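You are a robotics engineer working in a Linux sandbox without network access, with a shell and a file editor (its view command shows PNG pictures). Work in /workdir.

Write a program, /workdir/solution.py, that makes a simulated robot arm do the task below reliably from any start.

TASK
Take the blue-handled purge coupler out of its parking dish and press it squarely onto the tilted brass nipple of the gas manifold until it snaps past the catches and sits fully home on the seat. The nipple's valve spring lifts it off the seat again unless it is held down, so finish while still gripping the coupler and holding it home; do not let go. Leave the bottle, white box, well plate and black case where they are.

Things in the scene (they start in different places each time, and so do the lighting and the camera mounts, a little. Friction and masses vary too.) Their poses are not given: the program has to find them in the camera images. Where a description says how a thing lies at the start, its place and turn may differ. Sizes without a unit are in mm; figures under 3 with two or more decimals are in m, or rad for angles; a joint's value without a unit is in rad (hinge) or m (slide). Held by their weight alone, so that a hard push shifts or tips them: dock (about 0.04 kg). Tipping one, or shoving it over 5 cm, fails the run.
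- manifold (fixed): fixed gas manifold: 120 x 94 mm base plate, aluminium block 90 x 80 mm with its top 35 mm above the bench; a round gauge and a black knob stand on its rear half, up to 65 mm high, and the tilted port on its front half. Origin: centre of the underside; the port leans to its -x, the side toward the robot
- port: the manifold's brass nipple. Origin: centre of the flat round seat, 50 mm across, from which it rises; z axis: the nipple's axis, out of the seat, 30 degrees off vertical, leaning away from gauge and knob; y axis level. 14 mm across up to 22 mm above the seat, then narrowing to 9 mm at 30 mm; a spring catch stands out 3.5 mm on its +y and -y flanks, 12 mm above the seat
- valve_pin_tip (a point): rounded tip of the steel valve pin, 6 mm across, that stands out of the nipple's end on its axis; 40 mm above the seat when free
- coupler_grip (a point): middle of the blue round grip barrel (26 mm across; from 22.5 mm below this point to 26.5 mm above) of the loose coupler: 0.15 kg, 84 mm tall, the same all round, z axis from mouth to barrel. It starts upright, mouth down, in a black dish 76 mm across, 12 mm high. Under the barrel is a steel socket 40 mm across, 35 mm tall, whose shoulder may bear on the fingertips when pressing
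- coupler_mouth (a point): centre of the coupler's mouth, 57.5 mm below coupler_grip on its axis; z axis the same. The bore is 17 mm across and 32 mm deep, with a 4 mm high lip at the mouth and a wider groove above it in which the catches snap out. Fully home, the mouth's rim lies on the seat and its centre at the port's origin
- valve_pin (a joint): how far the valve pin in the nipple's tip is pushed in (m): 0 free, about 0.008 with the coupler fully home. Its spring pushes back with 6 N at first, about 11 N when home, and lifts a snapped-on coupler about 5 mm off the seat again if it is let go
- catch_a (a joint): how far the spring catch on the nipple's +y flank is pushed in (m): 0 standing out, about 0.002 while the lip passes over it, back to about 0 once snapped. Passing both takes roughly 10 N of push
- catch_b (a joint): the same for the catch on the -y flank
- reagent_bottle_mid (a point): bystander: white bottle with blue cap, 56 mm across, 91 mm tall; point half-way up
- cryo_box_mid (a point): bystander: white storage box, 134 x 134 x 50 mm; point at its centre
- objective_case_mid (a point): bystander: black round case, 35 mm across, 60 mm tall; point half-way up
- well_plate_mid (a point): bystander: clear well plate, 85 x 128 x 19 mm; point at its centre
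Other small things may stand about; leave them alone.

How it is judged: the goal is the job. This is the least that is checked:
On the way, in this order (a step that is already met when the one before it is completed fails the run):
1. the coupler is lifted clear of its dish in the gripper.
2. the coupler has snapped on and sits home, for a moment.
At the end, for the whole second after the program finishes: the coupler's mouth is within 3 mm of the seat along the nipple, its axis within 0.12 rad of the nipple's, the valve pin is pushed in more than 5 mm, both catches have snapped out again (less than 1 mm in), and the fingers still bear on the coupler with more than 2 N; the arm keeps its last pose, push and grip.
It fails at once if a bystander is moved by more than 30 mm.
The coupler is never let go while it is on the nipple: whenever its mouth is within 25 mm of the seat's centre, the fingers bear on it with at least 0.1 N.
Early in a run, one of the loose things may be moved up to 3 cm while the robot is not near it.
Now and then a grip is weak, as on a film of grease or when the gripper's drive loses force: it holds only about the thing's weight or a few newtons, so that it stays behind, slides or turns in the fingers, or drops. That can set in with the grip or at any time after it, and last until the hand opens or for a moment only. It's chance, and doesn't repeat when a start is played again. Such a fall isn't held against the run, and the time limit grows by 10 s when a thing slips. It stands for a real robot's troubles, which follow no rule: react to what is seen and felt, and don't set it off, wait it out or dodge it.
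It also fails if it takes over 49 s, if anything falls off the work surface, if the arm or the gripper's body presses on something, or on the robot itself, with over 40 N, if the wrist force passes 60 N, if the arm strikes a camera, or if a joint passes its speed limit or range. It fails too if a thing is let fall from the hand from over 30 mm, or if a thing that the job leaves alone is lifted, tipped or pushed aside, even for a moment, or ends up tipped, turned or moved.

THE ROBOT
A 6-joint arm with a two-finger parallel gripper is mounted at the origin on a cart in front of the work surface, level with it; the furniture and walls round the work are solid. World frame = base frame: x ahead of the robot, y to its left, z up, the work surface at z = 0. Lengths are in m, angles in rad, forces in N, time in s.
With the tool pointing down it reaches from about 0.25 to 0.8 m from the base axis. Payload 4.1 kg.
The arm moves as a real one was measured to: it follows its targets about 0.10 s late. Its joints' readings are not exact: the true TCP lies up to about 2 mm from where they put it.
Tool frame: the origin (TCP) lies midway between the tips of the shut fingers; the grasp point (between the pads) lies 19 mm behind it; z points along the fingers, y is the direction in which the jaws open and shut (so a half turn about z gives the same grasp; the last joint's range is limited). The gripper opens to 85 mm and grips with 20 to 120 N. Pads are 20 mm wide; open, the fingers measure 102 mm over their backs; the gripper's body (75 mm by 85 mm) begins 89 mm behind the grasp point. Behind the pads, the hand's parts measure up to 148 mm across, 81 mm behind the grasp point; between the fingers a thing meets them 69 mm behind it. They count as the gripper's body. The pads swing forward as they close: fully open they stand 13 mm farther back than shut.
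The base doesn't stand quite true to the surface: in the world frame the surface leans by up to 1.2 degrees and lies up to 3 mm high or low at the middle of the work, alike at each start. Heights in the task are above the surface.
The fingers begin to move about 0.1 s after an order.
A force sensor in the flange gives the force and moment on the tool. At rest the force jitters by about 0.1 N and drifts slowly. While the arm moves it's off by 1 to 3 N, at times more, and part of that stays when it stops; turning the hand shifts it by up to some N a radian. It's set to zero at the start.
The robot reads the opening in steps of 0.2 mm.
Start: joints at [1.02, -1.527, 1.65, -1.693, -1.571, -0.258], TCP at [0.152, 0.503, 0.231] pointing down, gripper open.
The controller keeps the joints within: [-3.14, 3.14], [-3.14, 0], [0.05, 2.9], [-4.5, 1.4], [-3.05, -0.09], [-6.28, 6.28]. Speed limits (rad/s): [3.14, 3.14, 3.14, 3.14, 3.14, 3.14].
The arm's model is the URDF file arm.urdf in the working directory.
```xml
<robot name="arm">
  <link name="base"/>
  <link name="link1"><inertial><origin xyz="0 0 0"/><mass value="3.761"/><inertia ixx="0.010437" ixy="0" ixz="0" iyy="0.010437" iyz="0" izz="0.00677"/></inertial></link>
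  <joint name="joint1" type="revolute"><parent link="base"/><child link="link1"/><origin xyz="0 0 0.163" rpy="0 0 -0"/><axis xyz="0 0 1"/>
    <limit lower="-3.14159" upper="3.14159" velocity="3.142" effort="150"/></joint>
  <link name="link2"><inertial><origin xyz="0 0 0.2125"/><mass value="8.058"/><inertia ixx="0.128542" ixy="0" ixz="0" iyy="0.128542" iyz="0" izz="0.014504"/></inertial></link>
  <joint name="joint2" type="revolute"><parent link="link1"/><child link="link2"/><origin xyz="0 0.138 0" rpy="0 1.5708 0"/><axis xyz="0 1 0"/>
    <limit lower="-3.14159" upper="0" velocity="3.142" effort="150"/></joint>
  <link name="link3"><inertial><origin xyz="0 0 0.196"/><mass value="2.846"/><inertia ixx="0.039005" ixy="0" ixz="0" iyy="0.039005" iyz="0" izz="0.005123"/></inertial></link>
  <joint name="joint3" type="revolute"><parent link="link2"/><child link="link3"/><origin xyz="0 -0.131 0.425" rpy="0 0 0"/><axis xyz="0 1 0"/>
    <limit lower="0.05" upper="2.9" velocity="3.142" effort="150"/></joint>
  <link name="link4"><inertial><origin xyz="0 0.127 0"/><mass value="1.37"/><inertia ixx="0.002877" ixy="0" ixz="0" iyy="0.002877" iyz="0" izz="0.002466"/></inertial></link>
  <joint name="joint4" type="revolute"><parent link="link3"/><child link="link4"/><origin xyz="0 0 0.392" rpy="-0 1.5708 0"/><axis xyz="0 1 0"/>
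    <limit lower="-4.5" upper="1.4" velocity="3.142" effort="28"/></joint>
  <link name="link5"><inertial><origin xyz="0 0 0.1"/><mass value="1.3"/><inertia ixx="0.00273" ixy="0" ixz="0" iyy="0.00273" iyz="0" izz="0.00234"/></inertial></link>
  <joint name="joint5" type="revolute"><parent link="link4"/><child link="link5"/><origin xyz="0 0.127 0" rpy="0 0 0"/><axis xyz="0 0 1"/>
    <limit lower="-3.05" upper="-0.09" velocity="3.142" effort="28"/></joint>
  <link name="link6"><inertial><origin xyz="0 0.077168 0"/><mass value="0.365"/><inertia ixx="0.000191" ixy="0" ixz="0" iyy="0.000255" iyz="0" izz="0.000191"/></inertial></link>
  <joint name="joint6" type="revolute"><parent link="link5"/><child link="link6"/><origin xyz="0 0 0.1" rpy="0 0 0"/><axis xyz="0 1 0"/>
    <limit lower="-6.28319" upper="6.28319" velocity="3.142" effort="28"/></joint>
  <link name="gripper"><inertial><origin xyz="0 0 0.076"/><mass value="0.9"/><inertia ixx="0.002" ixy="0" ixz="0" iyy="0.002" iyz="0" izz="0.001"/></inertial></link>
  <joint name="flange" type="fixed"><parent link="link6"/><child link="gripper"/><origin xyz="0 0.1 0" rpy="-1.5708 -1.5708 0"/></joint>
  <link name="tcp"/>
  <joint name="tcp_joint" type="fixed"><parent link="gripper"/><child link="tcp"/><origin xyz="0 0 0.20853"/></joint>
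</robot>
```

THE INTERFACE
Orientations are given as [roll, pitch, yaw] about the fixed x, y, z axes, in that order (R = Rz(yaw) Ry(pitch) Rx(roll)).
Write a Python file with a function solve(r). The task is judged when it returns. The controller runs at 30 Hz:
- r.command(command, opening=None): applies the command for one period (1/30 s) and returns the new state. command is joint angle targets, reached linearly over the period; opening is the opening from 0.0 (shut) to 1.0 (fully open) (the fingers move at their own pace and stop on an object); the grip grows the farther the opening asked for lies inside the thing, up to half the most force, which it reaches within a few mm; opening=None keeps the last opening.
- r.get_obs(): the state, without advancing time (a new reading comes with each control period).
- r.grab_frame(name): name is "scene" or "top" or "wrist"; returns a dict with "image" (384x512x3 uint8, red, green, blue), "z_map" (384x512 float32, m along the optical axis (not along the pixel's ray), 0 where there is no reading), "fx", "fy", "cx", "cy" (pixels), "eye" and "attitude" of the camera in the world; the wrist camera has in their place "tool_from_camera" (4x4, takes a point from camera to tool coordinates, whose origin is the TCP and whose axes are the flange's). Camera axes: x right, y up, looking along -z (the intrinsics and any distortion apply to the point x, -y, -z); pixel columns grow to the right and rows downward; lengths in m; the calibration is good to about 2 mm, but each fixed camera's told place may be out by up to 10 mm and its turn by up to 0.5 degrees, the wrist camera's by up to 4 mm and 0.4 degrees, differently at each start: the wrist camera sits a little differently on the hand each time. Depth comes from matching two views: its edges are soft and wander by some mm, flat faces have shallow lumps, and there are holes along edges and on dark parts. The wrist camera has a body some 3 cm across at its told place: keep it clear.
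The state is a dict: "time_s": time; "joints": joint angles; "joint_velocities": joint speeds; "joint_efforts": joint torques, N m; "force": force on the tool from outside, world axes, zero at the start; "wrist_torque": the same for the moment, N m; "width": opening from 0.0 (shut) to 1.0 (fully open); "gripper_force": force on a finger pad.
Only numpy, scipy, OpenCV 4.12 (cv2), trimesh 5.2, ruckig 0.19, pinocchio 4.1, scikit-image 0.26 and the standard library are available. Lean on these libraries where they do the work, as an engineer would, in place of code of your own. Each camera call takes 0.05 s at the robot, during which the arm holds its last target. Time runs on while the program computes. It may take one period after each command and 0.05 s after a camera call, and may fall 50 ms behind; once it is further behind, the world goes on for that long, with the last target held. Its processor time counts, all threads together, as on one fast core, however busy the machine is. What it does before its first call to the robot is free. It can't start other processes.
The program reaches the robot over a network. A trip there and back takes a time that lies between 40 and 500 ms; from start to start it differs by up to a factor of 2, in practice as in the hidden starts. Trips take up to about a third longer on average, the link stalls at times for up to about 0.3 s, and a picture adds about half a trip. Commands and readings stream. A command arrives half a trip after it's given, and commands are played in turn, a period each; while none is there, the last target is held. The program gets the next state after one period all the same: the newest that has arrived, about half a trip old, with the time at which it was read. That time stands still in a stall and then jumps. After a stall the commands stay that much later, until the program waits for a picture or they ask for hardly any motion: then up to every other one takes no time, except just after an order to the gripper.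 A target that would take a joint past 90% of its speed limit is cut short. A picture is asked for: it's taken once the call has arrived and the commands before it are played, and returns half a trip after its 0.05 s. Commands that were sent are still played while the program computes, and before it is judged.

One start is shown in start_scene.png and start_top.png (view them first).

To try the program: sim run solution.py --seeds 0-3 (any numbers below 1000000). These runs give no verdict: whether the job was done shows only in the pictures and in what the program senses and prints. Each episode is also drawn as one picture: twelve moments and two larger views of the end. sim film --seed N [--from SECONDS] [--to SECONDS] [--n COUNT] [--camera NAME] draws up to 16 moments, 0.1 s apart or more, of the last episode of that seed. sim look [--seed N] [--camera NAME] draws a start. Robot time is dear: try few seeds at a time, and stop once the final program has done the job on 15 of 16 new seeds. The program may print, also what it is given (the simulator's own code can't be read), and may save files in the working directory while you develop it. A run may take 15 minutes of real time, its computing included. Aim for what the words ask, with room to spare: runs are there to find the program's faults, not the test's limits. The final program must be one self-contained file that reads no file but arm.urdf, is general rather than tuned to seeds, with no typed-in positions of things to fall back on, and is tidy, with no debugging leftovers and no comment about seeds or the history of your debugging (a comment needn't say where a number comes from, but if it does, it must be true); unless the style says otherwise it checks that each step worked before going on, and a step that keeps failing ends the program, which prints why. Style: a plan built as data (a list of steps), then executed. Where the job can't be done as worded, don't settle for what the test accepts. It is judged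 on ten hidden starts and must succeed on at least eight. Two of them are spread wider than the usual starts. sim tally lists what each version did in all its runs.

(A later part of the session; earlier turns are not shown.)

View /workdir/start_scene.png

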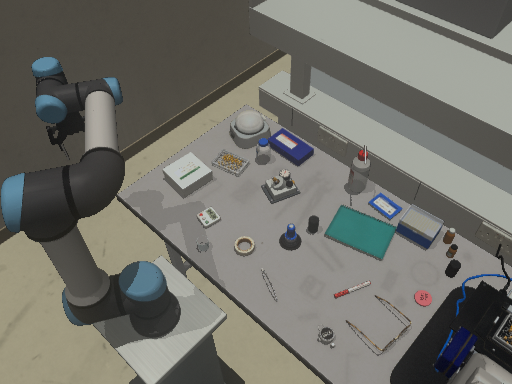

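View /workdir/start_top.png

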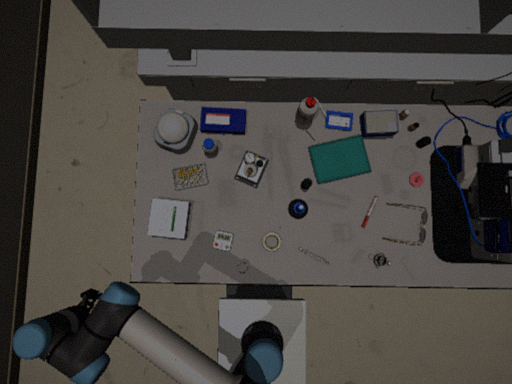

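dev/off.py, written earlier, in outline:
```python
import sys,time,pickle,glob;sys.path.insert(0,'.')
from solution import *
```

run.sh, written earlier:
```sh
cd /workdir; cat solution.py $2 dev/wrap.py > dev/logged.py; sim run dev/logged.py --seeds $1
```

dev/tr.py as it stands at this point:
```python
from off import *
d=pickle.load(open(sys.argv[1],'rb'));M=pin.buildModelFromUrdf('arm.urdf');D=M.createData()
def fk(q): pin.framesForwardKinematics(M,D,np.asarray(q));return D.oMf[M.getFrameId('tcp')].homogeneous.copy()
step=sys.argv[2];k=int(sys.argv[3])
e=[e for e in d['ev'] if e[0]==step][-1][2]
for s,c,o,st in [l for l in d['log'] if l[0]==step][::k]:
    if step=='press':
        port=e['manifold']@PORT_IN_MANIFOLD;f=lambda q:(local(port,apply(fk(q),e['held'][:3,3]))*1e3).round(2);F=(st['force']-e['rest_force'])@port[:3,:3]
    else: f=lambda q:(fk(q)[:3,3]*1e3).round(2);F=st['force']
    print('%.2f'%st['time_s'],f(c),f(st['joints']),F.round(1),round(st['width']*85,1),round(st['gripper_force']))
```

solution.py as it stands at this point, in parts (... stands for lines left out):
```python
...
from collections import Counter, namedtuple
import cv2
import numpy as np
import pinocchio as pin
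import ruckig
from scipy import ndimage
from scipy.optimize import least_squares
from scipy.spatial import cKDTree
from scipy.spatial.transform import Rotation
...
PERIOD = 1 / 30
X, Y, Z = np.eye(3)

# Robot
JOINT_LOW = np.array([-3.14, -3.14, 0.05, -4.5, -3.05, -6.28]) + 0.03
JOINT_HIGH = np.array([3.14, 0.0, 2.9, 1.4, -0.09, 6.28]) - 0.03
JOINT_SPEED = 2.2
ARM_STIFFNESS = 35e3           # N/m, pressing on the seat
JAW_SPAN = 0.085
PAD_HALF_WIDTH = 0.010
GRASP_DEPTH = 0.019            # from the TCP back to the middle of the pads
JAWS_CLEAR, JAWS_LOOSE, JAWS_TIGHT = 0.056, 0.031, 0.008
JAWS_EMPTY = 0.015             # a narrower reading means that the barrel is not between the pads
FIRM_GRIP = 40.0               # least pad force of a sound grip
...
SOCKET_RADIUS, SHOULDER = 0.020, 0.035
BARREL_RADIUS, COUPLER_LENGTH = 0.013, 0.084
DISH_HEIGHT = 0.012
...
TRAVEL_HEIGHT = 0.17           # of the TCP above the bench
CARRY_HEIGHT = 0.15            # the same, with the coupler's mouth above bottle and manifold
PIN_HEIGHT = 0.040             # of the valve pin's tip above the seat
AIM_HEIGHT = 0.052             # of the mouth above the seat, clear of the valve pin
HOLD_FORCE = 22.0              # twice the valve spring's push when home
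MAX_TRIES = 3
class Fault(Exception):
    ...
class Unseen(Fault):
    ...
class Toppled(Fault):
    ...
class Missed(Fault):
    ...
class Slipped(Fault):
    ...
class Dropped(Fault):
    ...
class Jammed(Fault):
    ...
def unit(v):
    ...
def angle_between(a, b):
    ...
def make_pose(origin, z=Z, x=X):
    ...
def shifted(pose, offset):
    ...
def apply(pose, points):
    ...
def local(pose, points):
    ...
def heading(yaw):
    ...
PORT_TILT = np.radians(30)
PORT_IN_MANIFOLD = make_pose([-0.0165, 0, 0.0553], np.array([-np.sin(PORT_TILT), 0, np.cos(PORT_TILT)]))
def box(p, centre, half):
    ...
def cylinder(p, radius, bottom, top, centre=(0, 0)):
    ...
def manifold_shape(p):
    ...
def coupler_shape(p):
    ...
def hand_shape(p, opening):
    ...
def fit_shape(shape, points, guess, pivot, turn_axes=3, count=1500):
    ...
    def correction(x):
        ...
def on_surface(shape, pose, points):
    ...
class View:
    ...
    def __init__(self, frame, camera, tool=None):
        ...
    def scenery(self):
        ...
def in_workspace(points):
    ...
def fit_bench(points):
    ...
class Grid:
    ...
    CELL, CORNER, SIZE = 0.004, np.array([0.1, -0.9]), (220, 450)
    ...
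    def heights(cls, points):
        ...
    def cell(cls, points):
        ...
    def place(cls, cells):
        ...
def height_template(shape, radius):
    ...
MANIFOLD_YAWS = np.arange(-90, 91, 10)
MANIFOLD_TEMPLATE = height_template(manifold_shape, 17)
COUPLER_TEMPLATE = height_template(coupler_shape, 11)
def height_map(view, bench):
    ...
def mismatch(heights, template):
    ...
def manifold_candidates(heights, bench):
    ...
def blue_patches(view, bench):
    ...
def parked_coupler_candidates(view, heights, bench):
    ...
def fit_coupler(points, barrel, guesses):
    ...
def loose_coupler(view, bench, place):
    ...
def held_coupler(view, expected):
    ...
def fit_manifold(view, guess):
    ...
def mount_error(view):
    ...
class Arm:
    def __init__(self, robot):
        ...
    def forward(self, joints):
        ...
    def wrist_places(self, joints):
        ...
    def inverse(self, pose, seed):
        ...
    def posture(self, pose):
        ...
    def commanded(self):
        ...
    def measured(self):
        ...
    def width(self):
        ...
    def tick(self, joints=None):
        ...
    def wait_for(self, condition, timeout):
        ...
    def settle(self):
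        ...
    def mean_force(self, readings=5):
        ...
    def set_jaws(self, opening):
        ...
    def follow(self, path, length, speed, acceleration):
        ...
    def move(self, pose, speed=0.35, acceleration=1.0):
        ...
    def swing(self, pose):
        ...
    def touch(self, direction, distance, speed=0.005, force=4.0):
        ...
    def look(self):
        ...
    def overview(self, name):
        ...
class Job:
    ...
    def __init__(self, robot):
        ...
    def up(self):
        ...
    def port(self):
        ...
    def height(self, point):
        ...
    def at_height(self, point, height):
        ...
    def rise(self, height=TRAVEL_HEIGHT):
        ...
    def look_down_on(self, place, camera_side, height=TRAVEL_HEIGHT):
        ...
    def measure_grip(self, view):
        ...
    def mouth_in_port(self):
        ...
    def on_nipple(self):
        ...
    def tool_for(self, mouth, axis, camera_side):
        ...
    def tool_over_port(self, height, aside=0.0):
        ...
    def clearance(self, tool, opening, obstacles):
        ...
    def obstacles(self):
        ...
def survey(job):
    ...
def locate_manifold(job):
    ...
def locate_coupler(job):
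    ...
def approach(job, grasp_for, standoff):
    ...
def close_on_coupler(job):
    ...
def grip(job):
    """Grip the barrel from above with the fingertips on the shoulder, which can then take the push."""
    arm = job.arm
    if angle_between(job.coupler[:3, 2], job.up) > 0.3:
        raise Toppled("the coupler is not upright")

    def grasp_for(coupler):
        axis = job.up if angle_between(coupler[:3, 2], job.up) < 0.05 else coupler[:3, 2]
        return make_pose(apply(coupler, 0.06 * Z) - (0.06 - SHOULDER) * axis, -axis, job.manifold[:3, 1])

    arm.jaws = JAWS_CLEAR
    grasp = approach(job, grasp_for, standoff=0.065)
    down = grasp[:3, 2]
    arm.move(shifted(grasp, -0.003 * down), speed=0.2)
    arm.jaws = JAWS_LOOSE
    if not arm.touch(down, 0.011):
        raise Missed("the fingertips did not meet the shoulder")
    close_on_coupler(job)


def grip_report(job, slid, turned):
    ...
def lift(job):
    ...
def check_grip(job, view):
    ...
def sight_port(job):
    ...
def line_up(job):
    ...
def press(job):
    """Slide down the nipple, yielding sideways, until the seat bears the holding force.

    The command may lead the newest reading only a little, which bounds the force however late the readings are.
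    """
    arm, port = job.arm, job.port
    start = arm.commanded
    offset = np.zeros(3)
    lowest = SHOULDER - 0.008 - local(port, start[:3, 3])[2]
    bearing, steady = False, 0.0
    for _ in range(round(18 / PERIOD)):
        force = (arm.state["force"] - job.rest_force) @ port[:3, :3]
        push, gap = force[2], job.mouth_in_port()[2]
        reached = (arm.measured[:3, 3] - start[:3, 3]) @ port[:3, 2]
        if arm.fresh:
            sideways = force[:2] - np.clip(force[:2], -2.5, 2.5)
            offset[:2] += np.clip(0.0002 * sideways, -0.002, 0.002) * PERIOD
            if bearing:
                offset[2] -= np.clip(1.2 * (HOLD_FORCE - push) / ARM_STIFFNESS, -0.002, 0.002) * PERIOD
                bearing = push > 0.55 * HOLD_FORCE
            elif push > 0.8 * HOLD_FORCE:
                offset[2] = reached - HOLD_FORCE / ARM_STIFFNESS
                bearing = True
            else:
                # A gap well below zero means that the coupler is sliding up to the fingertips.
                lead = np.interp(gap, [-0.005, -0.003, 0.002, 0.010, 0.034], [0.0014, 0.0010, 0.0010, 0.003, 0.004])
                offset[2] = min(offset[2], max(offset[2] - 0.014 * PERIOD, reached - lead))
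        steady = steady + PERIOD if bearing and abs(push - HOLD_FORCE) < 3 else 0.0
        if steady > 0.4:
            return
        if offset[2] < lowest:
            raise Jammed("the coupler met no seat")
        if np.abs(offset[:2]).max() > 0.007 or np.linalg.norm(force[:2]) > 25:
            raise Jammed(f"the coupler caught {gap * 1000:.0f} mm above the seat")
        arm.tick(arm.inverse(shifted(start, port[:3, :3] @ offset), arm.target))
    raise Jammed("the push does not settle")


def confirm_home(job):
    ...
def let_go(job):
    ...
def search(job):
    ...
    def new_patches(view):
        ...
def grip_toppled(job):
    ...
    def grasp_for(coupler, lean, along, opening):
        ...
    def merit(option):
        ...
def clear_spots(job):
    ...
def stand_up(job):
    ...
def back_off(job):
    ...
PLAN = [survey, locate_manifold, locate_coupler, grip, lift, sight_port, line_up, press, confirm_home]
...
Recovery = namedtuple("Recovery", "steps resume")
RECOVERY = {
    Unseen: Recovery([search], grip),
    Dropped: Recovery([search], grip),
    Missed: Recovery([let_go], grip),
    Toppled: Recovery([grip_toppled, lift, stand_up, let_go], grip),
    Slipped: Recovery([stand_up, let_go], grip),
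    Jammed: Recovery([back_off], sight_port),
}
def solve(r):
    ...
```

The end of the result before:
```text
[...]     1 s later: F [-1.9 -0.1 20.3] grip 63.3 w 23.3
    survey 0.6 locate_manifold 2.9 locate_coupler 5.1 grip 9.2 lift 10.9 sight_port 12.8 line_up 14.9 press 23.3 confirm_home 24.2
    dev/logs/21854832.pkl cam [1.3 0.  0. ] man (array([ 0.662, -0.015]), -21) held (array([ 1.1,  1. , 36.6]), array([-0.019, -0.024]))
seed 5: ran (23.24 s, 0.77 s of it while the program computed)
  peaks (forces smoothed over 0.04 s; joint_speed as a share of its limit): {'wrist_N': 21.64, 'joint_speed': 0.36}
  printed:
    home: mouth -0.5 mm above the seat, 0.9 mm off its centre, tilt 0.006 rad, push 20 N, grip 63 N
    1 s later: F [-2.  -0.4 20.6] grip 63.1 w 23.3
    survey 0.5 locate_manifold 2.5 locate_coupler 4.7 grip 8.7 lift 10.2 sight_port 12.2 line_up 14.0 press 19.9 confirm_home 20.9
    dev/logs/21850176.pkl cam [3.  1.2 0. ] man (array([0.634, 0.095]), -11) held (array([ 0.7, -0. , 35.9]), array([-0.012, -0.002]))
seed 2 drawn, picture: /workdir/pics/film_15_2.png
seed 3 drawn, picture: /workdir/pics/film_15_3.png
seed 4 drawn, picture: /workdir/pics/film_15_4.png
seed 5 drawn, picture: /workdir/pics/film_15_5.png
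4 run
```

```bash
cd /workdir; sed -i 's/^from off import \*/from off import *\nnp.set_printoptions(suppress=True)/' dev/tr.py; python dev/tr.py dev/logs/21841190.pkl press 5; echo; python dev/tr.py dev/logs/21854832.pkl press 6; echo;  python dev/tr.py dev/logs/21850176.pkl press 6; python dev/ov.py dev/logs/21841190.pkl dev/logs/21854832.pkl
```

```text
14.21 [-0.   -0.   43.91] [ 0.02  0.04 46.64] [-0.3  0.3 -0.1] 23.3 60
14.38 [-0.   -0.   41.58] [-0.21 -0.07 43.85] [0.1 0.3 0.2] 23.3 60
14.54 [-0.   -0.   39.24] [-0.17 -0.04 41.91] [-0.5  0.2  0.2] 23.3 60
14.71 [-0.   -0.   36.91] [-0.19 -0.04 39.58] [ 0.1  0.8 -0.2] 23.3 60
14.88 [-0.   -0.   34.58] [-0.18 -0.05 37.26] [-0.1  0.4  0. ] 23.3 60
15.04 [-0.   -0.   32.24] [-0.18 -0.03 34.92] [-0.1  0.3  0.4] 23.3 60
15.21 [-0.   -0.   29.91] [-0.23 -0.05 32.59] [-0.1  0.7  0.1] 23.3 60
15.38 [-0.   -0.   27.58] [-0.14 -0.04 30.26] [-0.1  0.8  0.3] 23.3 60
15.54 [-0.   -0.   25.24] [-0.19 -0.05 27.93] [-0.3  0.4  0.4] 23.3 60
15.71 [-0.   -0.   22.91] [-0.16 -0.04 25.59] [0.2 0.3 0. ] 23.3 60
15.88 [-0.   -0.   20.58] [-0.18 -0.03 23.26] [-0.4  0.6  0.5] 23.3 60
16.04 [-0.   -0.   18.24] [-0.17  0.   20.94] [0.1 0.4 0.6] 23.3 60
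16.21 [-0.   -0.   15.91] [-0.11  0.01 18.62] [ 0.7  0.8 -0.1] 23.3 60
16.38 [-0.   -0.   13.58] [-0.11  0.02 16.3 ] [ 0.3  0.7 -0.3] 23.3 60
16.54 [-0.   -0.   11.39] [ 0.06  0.35 14.13] [0.7 2.4 3.3] 23.3 60
16.71 [-0.   -0.    9.27] [ 0.22  0.3  11.95] [0.9 1.9 2.8] 23.3 60
16.88 [-0.   -0.    7.22] [0.15 0.27 9.79] [1.1 1.7 1.5] 23.3 60
17.04 [-0.   -0.    5.58] [0.1  0.22 7.67] [1.2 2.  0.6] 23.3 60
17.21 [-0.   -0.    4.24] [0.21 0.29 6.05] [-0.2  1.7  5.7] 23.3 61
17.38 [-0.   -0.    3.18] [0.24 0.3  4.67] [0.2 2.  5.6] 23.3 61
17.54 [-0.   -0.    2.36] [0.28 0.32 3.62] [0.2 1.9 5.8] 23.3 61
17.71 [-0.   -0.    1.69] [0.23 0.33 2.75] [0.3 1.1 6.3] 23.3 61
17.88 [-0.   -0.    1.14] [0.23 0.32 2.07] [-0.5  0.9  8.3] 23.3 61
18.04 [-0.   -0.    0.63] [0.26 0.3  1.53] [-0.6  0.4  8.9] 23.3 61
18.21 [-0.   -0.    0.13] [0.29 0.3  1.02] [-0.4  0.7  9.3] 23.3 62
18.38 [-0.  -0.  -0.4] [0.23 0.28 0.5 ] [-0.5  1.   9.6] 23.3 62
18.54 [-0.   -0.   -0.88] [0.27 0.28 0.01] [-0.8  0.5  9.9] 23.3 62
18.71 [-0.  -0.  -1.4] [ 0.29  0.28 -0.49] [-0.7  0.7 10.2] 23.3 62
18.88 [-0.   -0.   -1.91] [ 0.3   0.3  -0.96] [-2.2 -0.3 14.7] 23.3 63
18.97 [-0.   -0.   -1.67] [ 0.49  0.38 -1.07] [-2.8 -0.5 20.4] 23.3 64
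19.21 [-0.01 -0.   -1.66] [ 0.96  0.66 -1.14] [-2.7 -0.3 24.9] 23.3 65
19.38 [-0.01 -0.   -1.68] [ 0.87  0.63 -1.04] [ 0.9  2.6 12.6] 23.3 62
19.54 [-0.01  0.   -1.73] [ 0.89  0.66 -1.02] [ 0.8  2.8 13.5] 23.3 62
19.71 [-0.01  0.01 -1.78] [ 0.9   0.67 -1.04] [ 0.4  1.8 15.3] 23.3 63
19.88 [-0.01  0.01 -1.81] [ 0.92  0.64 -1.07] [-0.2  1.8 16.8] 23.3 63
20.04 [-0.01  0.01 -1.84] [ 0.89  0.64 -1.11] [-0.4  1.2 17.8] 23.3 63
20.21 [-0.01  0.01 -1.86] [ 0.91  0.61 -1.1 ] [-0.9  0.9 18.7] 23.3 63
20.38 [-0.01  0.01 -1.88] [ 0.93  0.65 -1.08] [-1.   0.8 19. ] 23.3 64
20.54 [-0.01  0.01 -1.9 ] [ 0.94  0.65 -1.09] [-0.9  0.7 19.5] 23.3 64
20.71 [-0.01  0.01 -1.91] [ 0.95  0.66 -1.11] [-1.2  0.6 20.1] 23.3 64

14.89 [-0. -0. 44.] [-0.18  0.11 47.1 ] [-0.3  0.3 -0.9] 23.3 59
15.09 [-0.  -0.  41.2] [-0.23 -0.04 43.76] [-0.  -0.4 -0. ] 23.3 59
15.29 [-0.  -0.  38.4] [-0.25 -0.04 41.26] [-0.2  0.4 -0. ] 23.3 59
15.49 [-0.  -0.  35.6] [-0.22 -0.01 38.47] [-0.1  0.6  0.2] 23.3 59
15.69 [-0.  -0.  32.8] [-0.24 -0.03 35.65] [-0.3  0.3  0.8] 23.3 59
15.89 [-0. -0. 30.] [-0.21 -0.04 32.88] [0.2 0.1 0.1] 23.3 59
16.09 [-0.  -0.  27.2] [-0.24 -0.03 30.07] [-0.2  0.2 -0.2] 23.3 59
16.29 [-0.  -0.  24.4] [-0.25 -0.02 27.26] [-0.7 -0.4  0.1] 23.3 59
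16.49 [-0.  -0.  21.6] [-0.25 -0.01 24.46] [0.2 0.1 0.5] 23.3 59
16.69 [-0.  -0.  18.8] [ 0.17  0.1  21.85] [2.  1.2 1.5] 23.3 59
16.89 [ 0.   -0.   16.23] [ 0.45  0.2  19.18] [2.6 1.5 0.7] 23.3 59
17.09 [ 0.02 -0.   13.75] [ 0.37  0.22 16.55] [2.9 2.3 0.8] 23.3 59
17.29 [ 0.02 -0.   11.4 ] [ 0.46  0.39 14.18] [1.9 2.  5.1] 23.3 60
17.49 [ 0.03 -0.    9.18] [ 0.68  0.31 11.91] [3.4 2.4 2.8] 23.3 60
17.69 [ 0.07 -0.    7.04] [0.71 0.21 9.64] [4.1 2.3 1.1] 23.3 60
17.89 [ 0.13 -0.    5.36] [0.65 0.23 7.44] [3.4 2.3 0.7] 23.3 60
18.09 [ 0.14 -0.    4.08] [0.74 0.25 5.82] [2.4 1.6 5.5] 23.3 61
18.29 [ 0.15 -0.    3.04] [0.82 0.3  4.54] [1.9 1.5 4.9] 23.3 60
18.49 [ 0.15 -0.    2.23] [0.76 0.31 3.49] [1.8 1.5 5.8] 23.3 61
18.69 [ 0.15 -0.    1.59] [0.77 0.31 2.7 ] [1.4 1.2 7.4] 23.3 61
18.89 [ 0.15 -0.    1.13] [0.77 0.25 2.09] [1.  0.8 8.8] 23.3 61
19.09 [ 0.15 -0.    0.71] [0.8  0.23 1.62] [0.7 0.7 8.8] 23.3 61
19.29 [ 0.15 -0.    0.28] [0.82 0.23 1.2 ] [0.9 0.8 8.8] 23.3 61
19.49 [ 0.15 -0.   -0.16] [0.8  0.24 0.76] [1.  0.8 9.4] 23.3 61
19.69 [ 0.15 -0.   -0.56] [0.8  0.27 0.36] [0.7 0.7 9.6] 23.3 61
19.89 [ 0.15 -0.   -0.96] [ 0.82  0.25 -0.04] [ 0.5  1.1 10.3] 23.3 61
20.09 [ 0.15 -0.   -1.41] [ 0.85  0.25 -0.43] [ 0.3  0.8 10.2] 23.3 61
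20.29 [ 0.14 -0.   -1.23] [ 0.94  0.27 -0.63] [-3.3 -0.5 20.1] 23.3 63
20.49 [ 0.12 -0.   -1.25] [ 1.17  0.38 -0.56] [ 0.9  1.4 12.5] 23.3 62
20.69 [ 0.12 -0.   -1.57] [ 1.14  0.38 -0.57] [ 1.7  1.9 11.7] 23.3 62
20.89 [ 0.12 -0.   -1.3 ] [ 1.21  0.37 -0.7 ] [-1.1  0.4 19.3] 23.3 63
21.09 [ 0.12 -0.   -1.33] [ 1.21  0.36 -0.57] [ 1.3  1.5 12.1] 23.3 62
21.29 [ 0.12 -0.   -1.59] [ 1.22  0.37 -0.62] [ 0.7  1.  14.4] 23.3 62
21.49 [ 0.12 -0.   -1.3 ] [ 1.26  0.38 -0.68] [-1.7  0.2 20.4] 23.3 63
21.69 [ 0.12 -0.   -1.34] [ 1.15  0.39 -0.58] [ 1.1  1.6 12.9] 23.3 62
21.89 [ 0.12 -0.   -1.41] [ 1.17  0.36 -0.61] [ 0.7  1.5 13.7] 23.3 62
22.09 [ 0.12 -0.   -1.46] [ 1.23  0.4  -0.6 ] [ 0.5  1.1 15. ] 23.3 62
22.29 [ 0.12 -0.   -1.5 ] [ 1.24  0.35 -0.63] [ 0.   0.9 16.5] 23.3 62
22.49 [ 0.12 -0.   -1.53] [ 1.27  0.38 -0.63] [-0.5  0.8 17.9] 23.3 63
22.69 [ 0.12 -0.   -1.56] [ 1.24  0.38 -0.67] [-1.   0.6 18.3] 23.3 63
22.89 [ 0.12 -0.   -1.58] [ 1.24  0.35 -0.69] [-0.9  0.3 19.2] 23.3 63
23.09 [ 0.12 -0.   -1.6 ] [ 1.26  0.38 -0.68] [-1.3  0.2 19.9] 23.3 63
23.29 [ 0.12 -0.   -1.62] [ 1.29  0.37 -0.67] [-1.5  0.4 20.3] 23.3 63

14.03 [-0.   -0.   43.53] [-0.25  0.03 45.9 ] [-0.1  0.4 -0.1] 23.1 60
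14.23 [-0.   -0.   40.73] [-0.33  0.02 43.04] [0.4 0.9 0.4] 23.1 60
14.43 [-0.   -0.   37.93] [-0.33 -0.04 40.28] [-0.2  0.5  0.1] 23.1 60
14.63 [-0.   -0.   35.13] [-0.3  -0.01 37.5 ] [0.2 0.7 0.4] 23.1 60
14.83 [-0.   -0.   32.33] [-0.35 -0.02 34.7 ] [0.2 0.3 1.2] 23.1 60
15.03 [-0.   -0.   29.53] [-0.33 -0.05 31.89] [-0.3  1.   0.8] 23.1 60
15.23 [-0.   -0.   26.73] [-0.33 -0.04 29.1 ] [-0.3  0.6  0.8] 23.1 60
15.43 [-0.   -0.   23.93] [-0.31 -0.02 26.29] [0.2 0.8 0.1] 23.1 60
15.63 [-0.   -0.   21.13] [-0.27 -0.01 23.52] [-0.3  0.5  0.1] 23.1 60
15.83 [-0.   -0.   18.33] [-0.17  0.01 20.76] [0.9 0.8 0.5] 23.3 60
16.03 [-0.   -0.   15.53] [-0.14  0.   17.98] [0.6 1.  0.5] 23.3 60
16.23 [-0.   -0.   12.73] [-0.06  0.19 15.26] [0.3 2.1 3.3] 23.3 60
16.43 [-0.   -0.    9.96] [ 0.35  0.15 12.67] [2.2 1.1 2.8] 23.3 60
16.63 [ 0.  -0.   7.3] [0.31 0.1  9.85] [2.  1.5 1.9] 23.3 60
16.83 [ 0.   -0.    5.19] [0.24 0.07 7.17] [1.5 0.8 4.8] 23.3 60
17.03 [ 0.   -0.    3.69] [0.38 0.15 5.29] [1.3 0.9 5.7] 23.3 60
17.23 [ 0.   -0.    2.52] [0.37 0.17 3.82] [1.1 1.1 6.4] 23.3 61
17.43 [ 0.   -0.    1.69] [0.4  0.13 2.76] [0.1 0.8 8.7] 23.3 61
17.63 [ 0.   -0.    1.05] [0.39 0.09 1.94] [-0.3  0.5  9.1] 23.3 61
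17.83 [ 0.   -0.    0.41] [0.4  0.14 1.32] [-0.4  0.6  9.1] 23.3 61
18.03 [ 0.  -0.  -0.2] [0.4  0.12 0.69] [-0.3  0.5  9.9] 23.3 61
18.23 [ 0.   -0.   -0.83] [0.43 0.12 0.1 ] [-0.8  0.  10.3] 23.3 61
18.43 [ 0.  -0.  -1.4] [ 0.47  0.12 -0.46] [-1.9 -0.4 15.7] 23.3 62
18.63 [-0.01 -0.   -1.13] [ 0.81  0.24 -0.55] [-2.3 -0.3 19.2] 23.3 63
18.83 [-0.01 -0.   -1.17] [ 0.76  0.25 -0.52] [-0.9  0.2 16. ] 23.3 62
19.03 [-0.01 -0.   -1.21] [ 0.74  0.29 -0.53] [-0.9  0.1 17.2] 23.3 62
19.23 [-0.01 -0.   -1.24] [ 0.8   0.29 -0.52] [-1.3 -0.1 18.2] 23.3 63
19.43 [-0.01 -0.   -1.26] [ 0.85  0.27 -0.52] [-1.8 -0.2 19.1] 23.3 63
19.63 [-0.01 -0.   -1.28] [ 0.84  0.24 -0.54] [-1.7 -0.6 19.5] 23.3 63
19.83 [-0.01 -0.   -1.29] [ 0.81  0.24 -0.56] [-2.1 -0.6 20. ] 23.3 63
```

View /workdir/dev/a.png

```bash
cd /workdir; python - <<'E'
exec(open('dev/ed.py').read())
rep("ARM_STIFFNESS = 35e3","ARM_STIFFNESS = 26e3")
rep("[0.0014, 0.0010, 0.0010, 0.003, 0.004]","[0.0016, 0.0012, 0.0012, 0.003, 0.004]")
rep("-0.003 * down), speed=0.2)","-0.004 * down), speed=0.2)")
rep("arm.touch(down, 0.011)","arm.touch(down, 0.012)")
save()
E
cat > dev/probe.py <<'E'
def probe(job):
    arm=job.arm;port=job.port;c=job.tool_over_port(.0185);arm.move(c,speed=.015);out=[]
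    for k in (0,1):
        e=[]
        for sg in (1,-1):
            arm.touch(sg*port[:3,k],.005,speed=.003,force=2.5);arm.settle();e.append(job.mouth_in_port()[k]*1e3)
            if sg==1: arm.move(shifted(arm.commanded,-.0012*port[:3,k]))
        c=shifted(c,np.mean(e)*1e-3*port[:3,k]);arm.move(c);print('axis',k,'walls',np.round(e,2),'centre',np.mean(e).round(2))
PLAN.insert(PLAN.index(press),probe)
E
sh dev/run.sh 2-5 dev/probe.py
```

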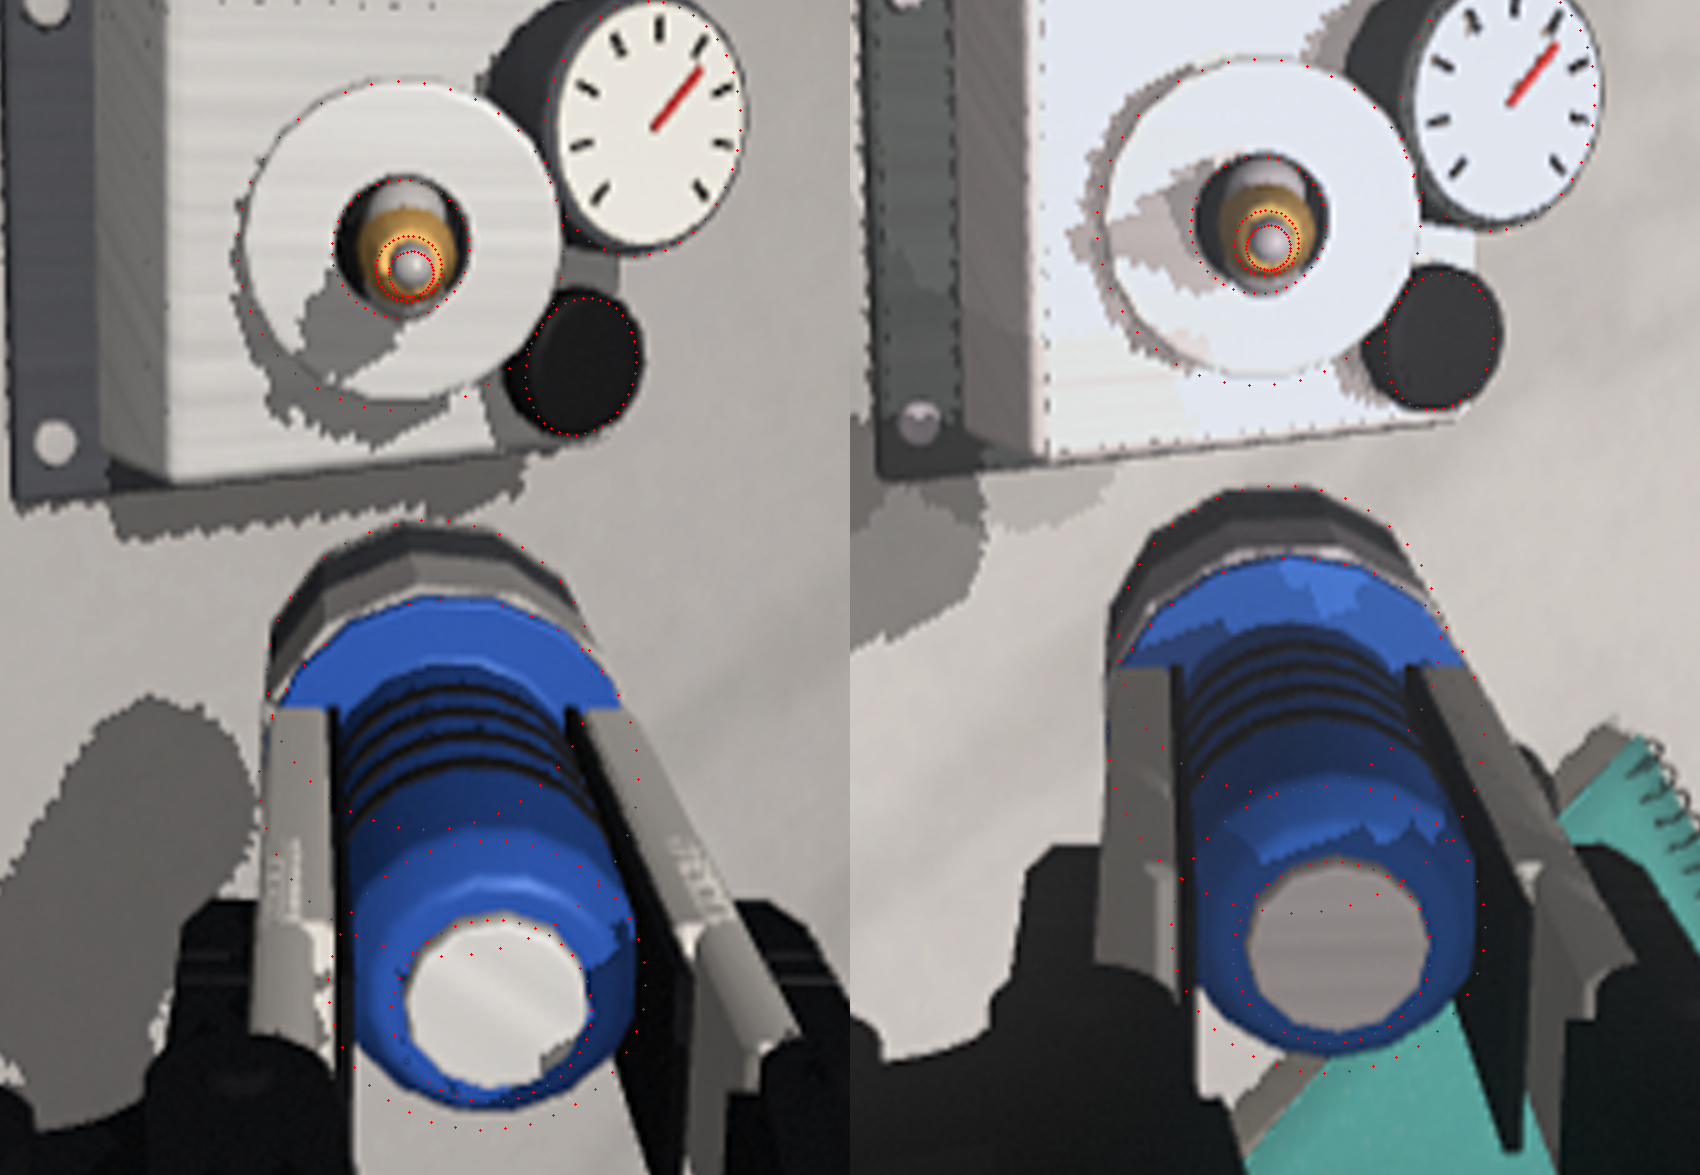

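```text
seed 2: ran (30.77 s, 0.53 s of it while the program computed)
  peaks (forces smoothed over 0.04 s; joint_speed as a share of its limit): {'wrist_N': 24.83, 'joint_speed': 0.37}
  printed:
    axis 0 walls [ 2.42 -0.1 ] centre 1.16
    axis 1 walls [ 2.94 -0.46] centre 1.24
    home: mouth -0.9 mm above the seat, 2.7 mm off its centre, tilt 0.009 rad, push 21 N, grip 64 N
    1 s later: F [-0.9 -0.3 20.4] grip 64.4 w 23.3
    survey 0.5 locate_manifold 2.5 locate_coupler 4.2 grip 9.0 lift 10.6 sight_port 12.4 line_up 14.2 probe 24.2 press 27.4 confirm_home 28.4
    dev/logs/22053380.pkl cam [-2.4  0.8  0. ] man (array([0.527, 0.12 ]), -21) held (array([ 0.7,  0.9, 33.6]), array([-0.008, -0.026]))
seed 3: ran (29.32 s, 0.52 s of it while the program computed)
  peaks (forces smoothed over 0.04 s; joint_speed as a share of its limit): {'wrist_N': 26.97, 'joint_speed': 0.47}
  printed:
    axis 0 walls [0.88 0.39] centre 0.64
    axis 1 walls [2.25 0.22] centre 1.23
    home: mouth -0.4 mm above the seat, 1.8 mm off its centre, tilt 0.012 rad, push 21 N, grip 65 N
    1 s later: F [-0.4  1.1 20.8] grip 64.7 w 23.3
    survey 0.5 locate_manifold 2.6 locate_coupler 4.1 grip 9.2 lift 10.7 sight_port 12.3 line_up 14.0 probe 22.9 press 26.0 confirm_home 26.9
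    dev/logs/22052906.pkl cam [0.4 0.2 0. ] man (array([0.606, 0.053]), 5) held (array([ 1.4, -0.4, 32.1]), array([-0.015,  0.006]))
seed 4: ran (32.42 s, 0.72 s of it while the program computed)
  peaks (forces smoothed over 0.04 s; joint_speed as a share of its limit): {'wrist_N': 22.81, 'joint_speed': 0.33}
  printed:
    axis 0 walls [2.68 0.12] centre 1.4
    axis 1 walls [ 2.97 -0.42] centre 1.27
    home: mouth -0.8 mm above the seat, 3.4 mm off its centre, tilt 0.006 rad, push 21 N, grip 64 N
    1 s later: F [-1.7 -0.3 20.8] grip 64.4 w 23.3
    survey 0.6 locate_manifold 2.9 locate_coupler 5.0 grip 9.3 lift 10.9 sight_port 12.8 line_up 14.7 probe 25.1 press 29.0 confirm_home 30.0
    dev/logs/22060809.pkl cam [1.4 0.1 0. ] man (array([ 0.661, -0.016]), -21) held (array([ 1.2,  0.6, 36.6]), array([-0.014, -0.018]))
seed 5: ran (31.61 s, 0.61 s of it while the program computed)
  peaks (forces smoothed over 0.04 s; joint_speed as a share of its limit): {'wrist_N': 23.01, 'joint_speed': 0.36}
  printed:
    axis 0 walls [ 2.93 -0.01] centre 1.46
    axis 1 walls [ 2.45 -1.18] centre 0.63
    home: mouth -0.2 mm above the seat, 2.6 mm off its centre, tilt 0.001 rad, push 21 N, grip 67 N
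    1 s later: F [-1.  -0.5 20.8] grip 67.2 w 22.7
    survey 0.5 locate_manifold 2.5 locate_coupler 4.5 grip 8.7 lift 10.3 sight_port 12.3 line_up 14.1 probe 24.8 press 28.3 confirm_home 29.2
    dev/logs/22059303.pkl cam [3.1 1.1 0. ] man (array([0.634, 0.095]), -11) held (array([ 0. ,  0.3, 40.4]), array([-0.004, -0.005]))
seed 2 drawn, picture: /workdir/pics/film_19_2.png
seed 3 drawn, picture: /workdir/pics/film_19_3.png
seed 4 drawn, picture: /workdir/pics/film_19_4.png
seed 5 drawn, picture: /workdir/pics/film_19_5.png
4 run
```

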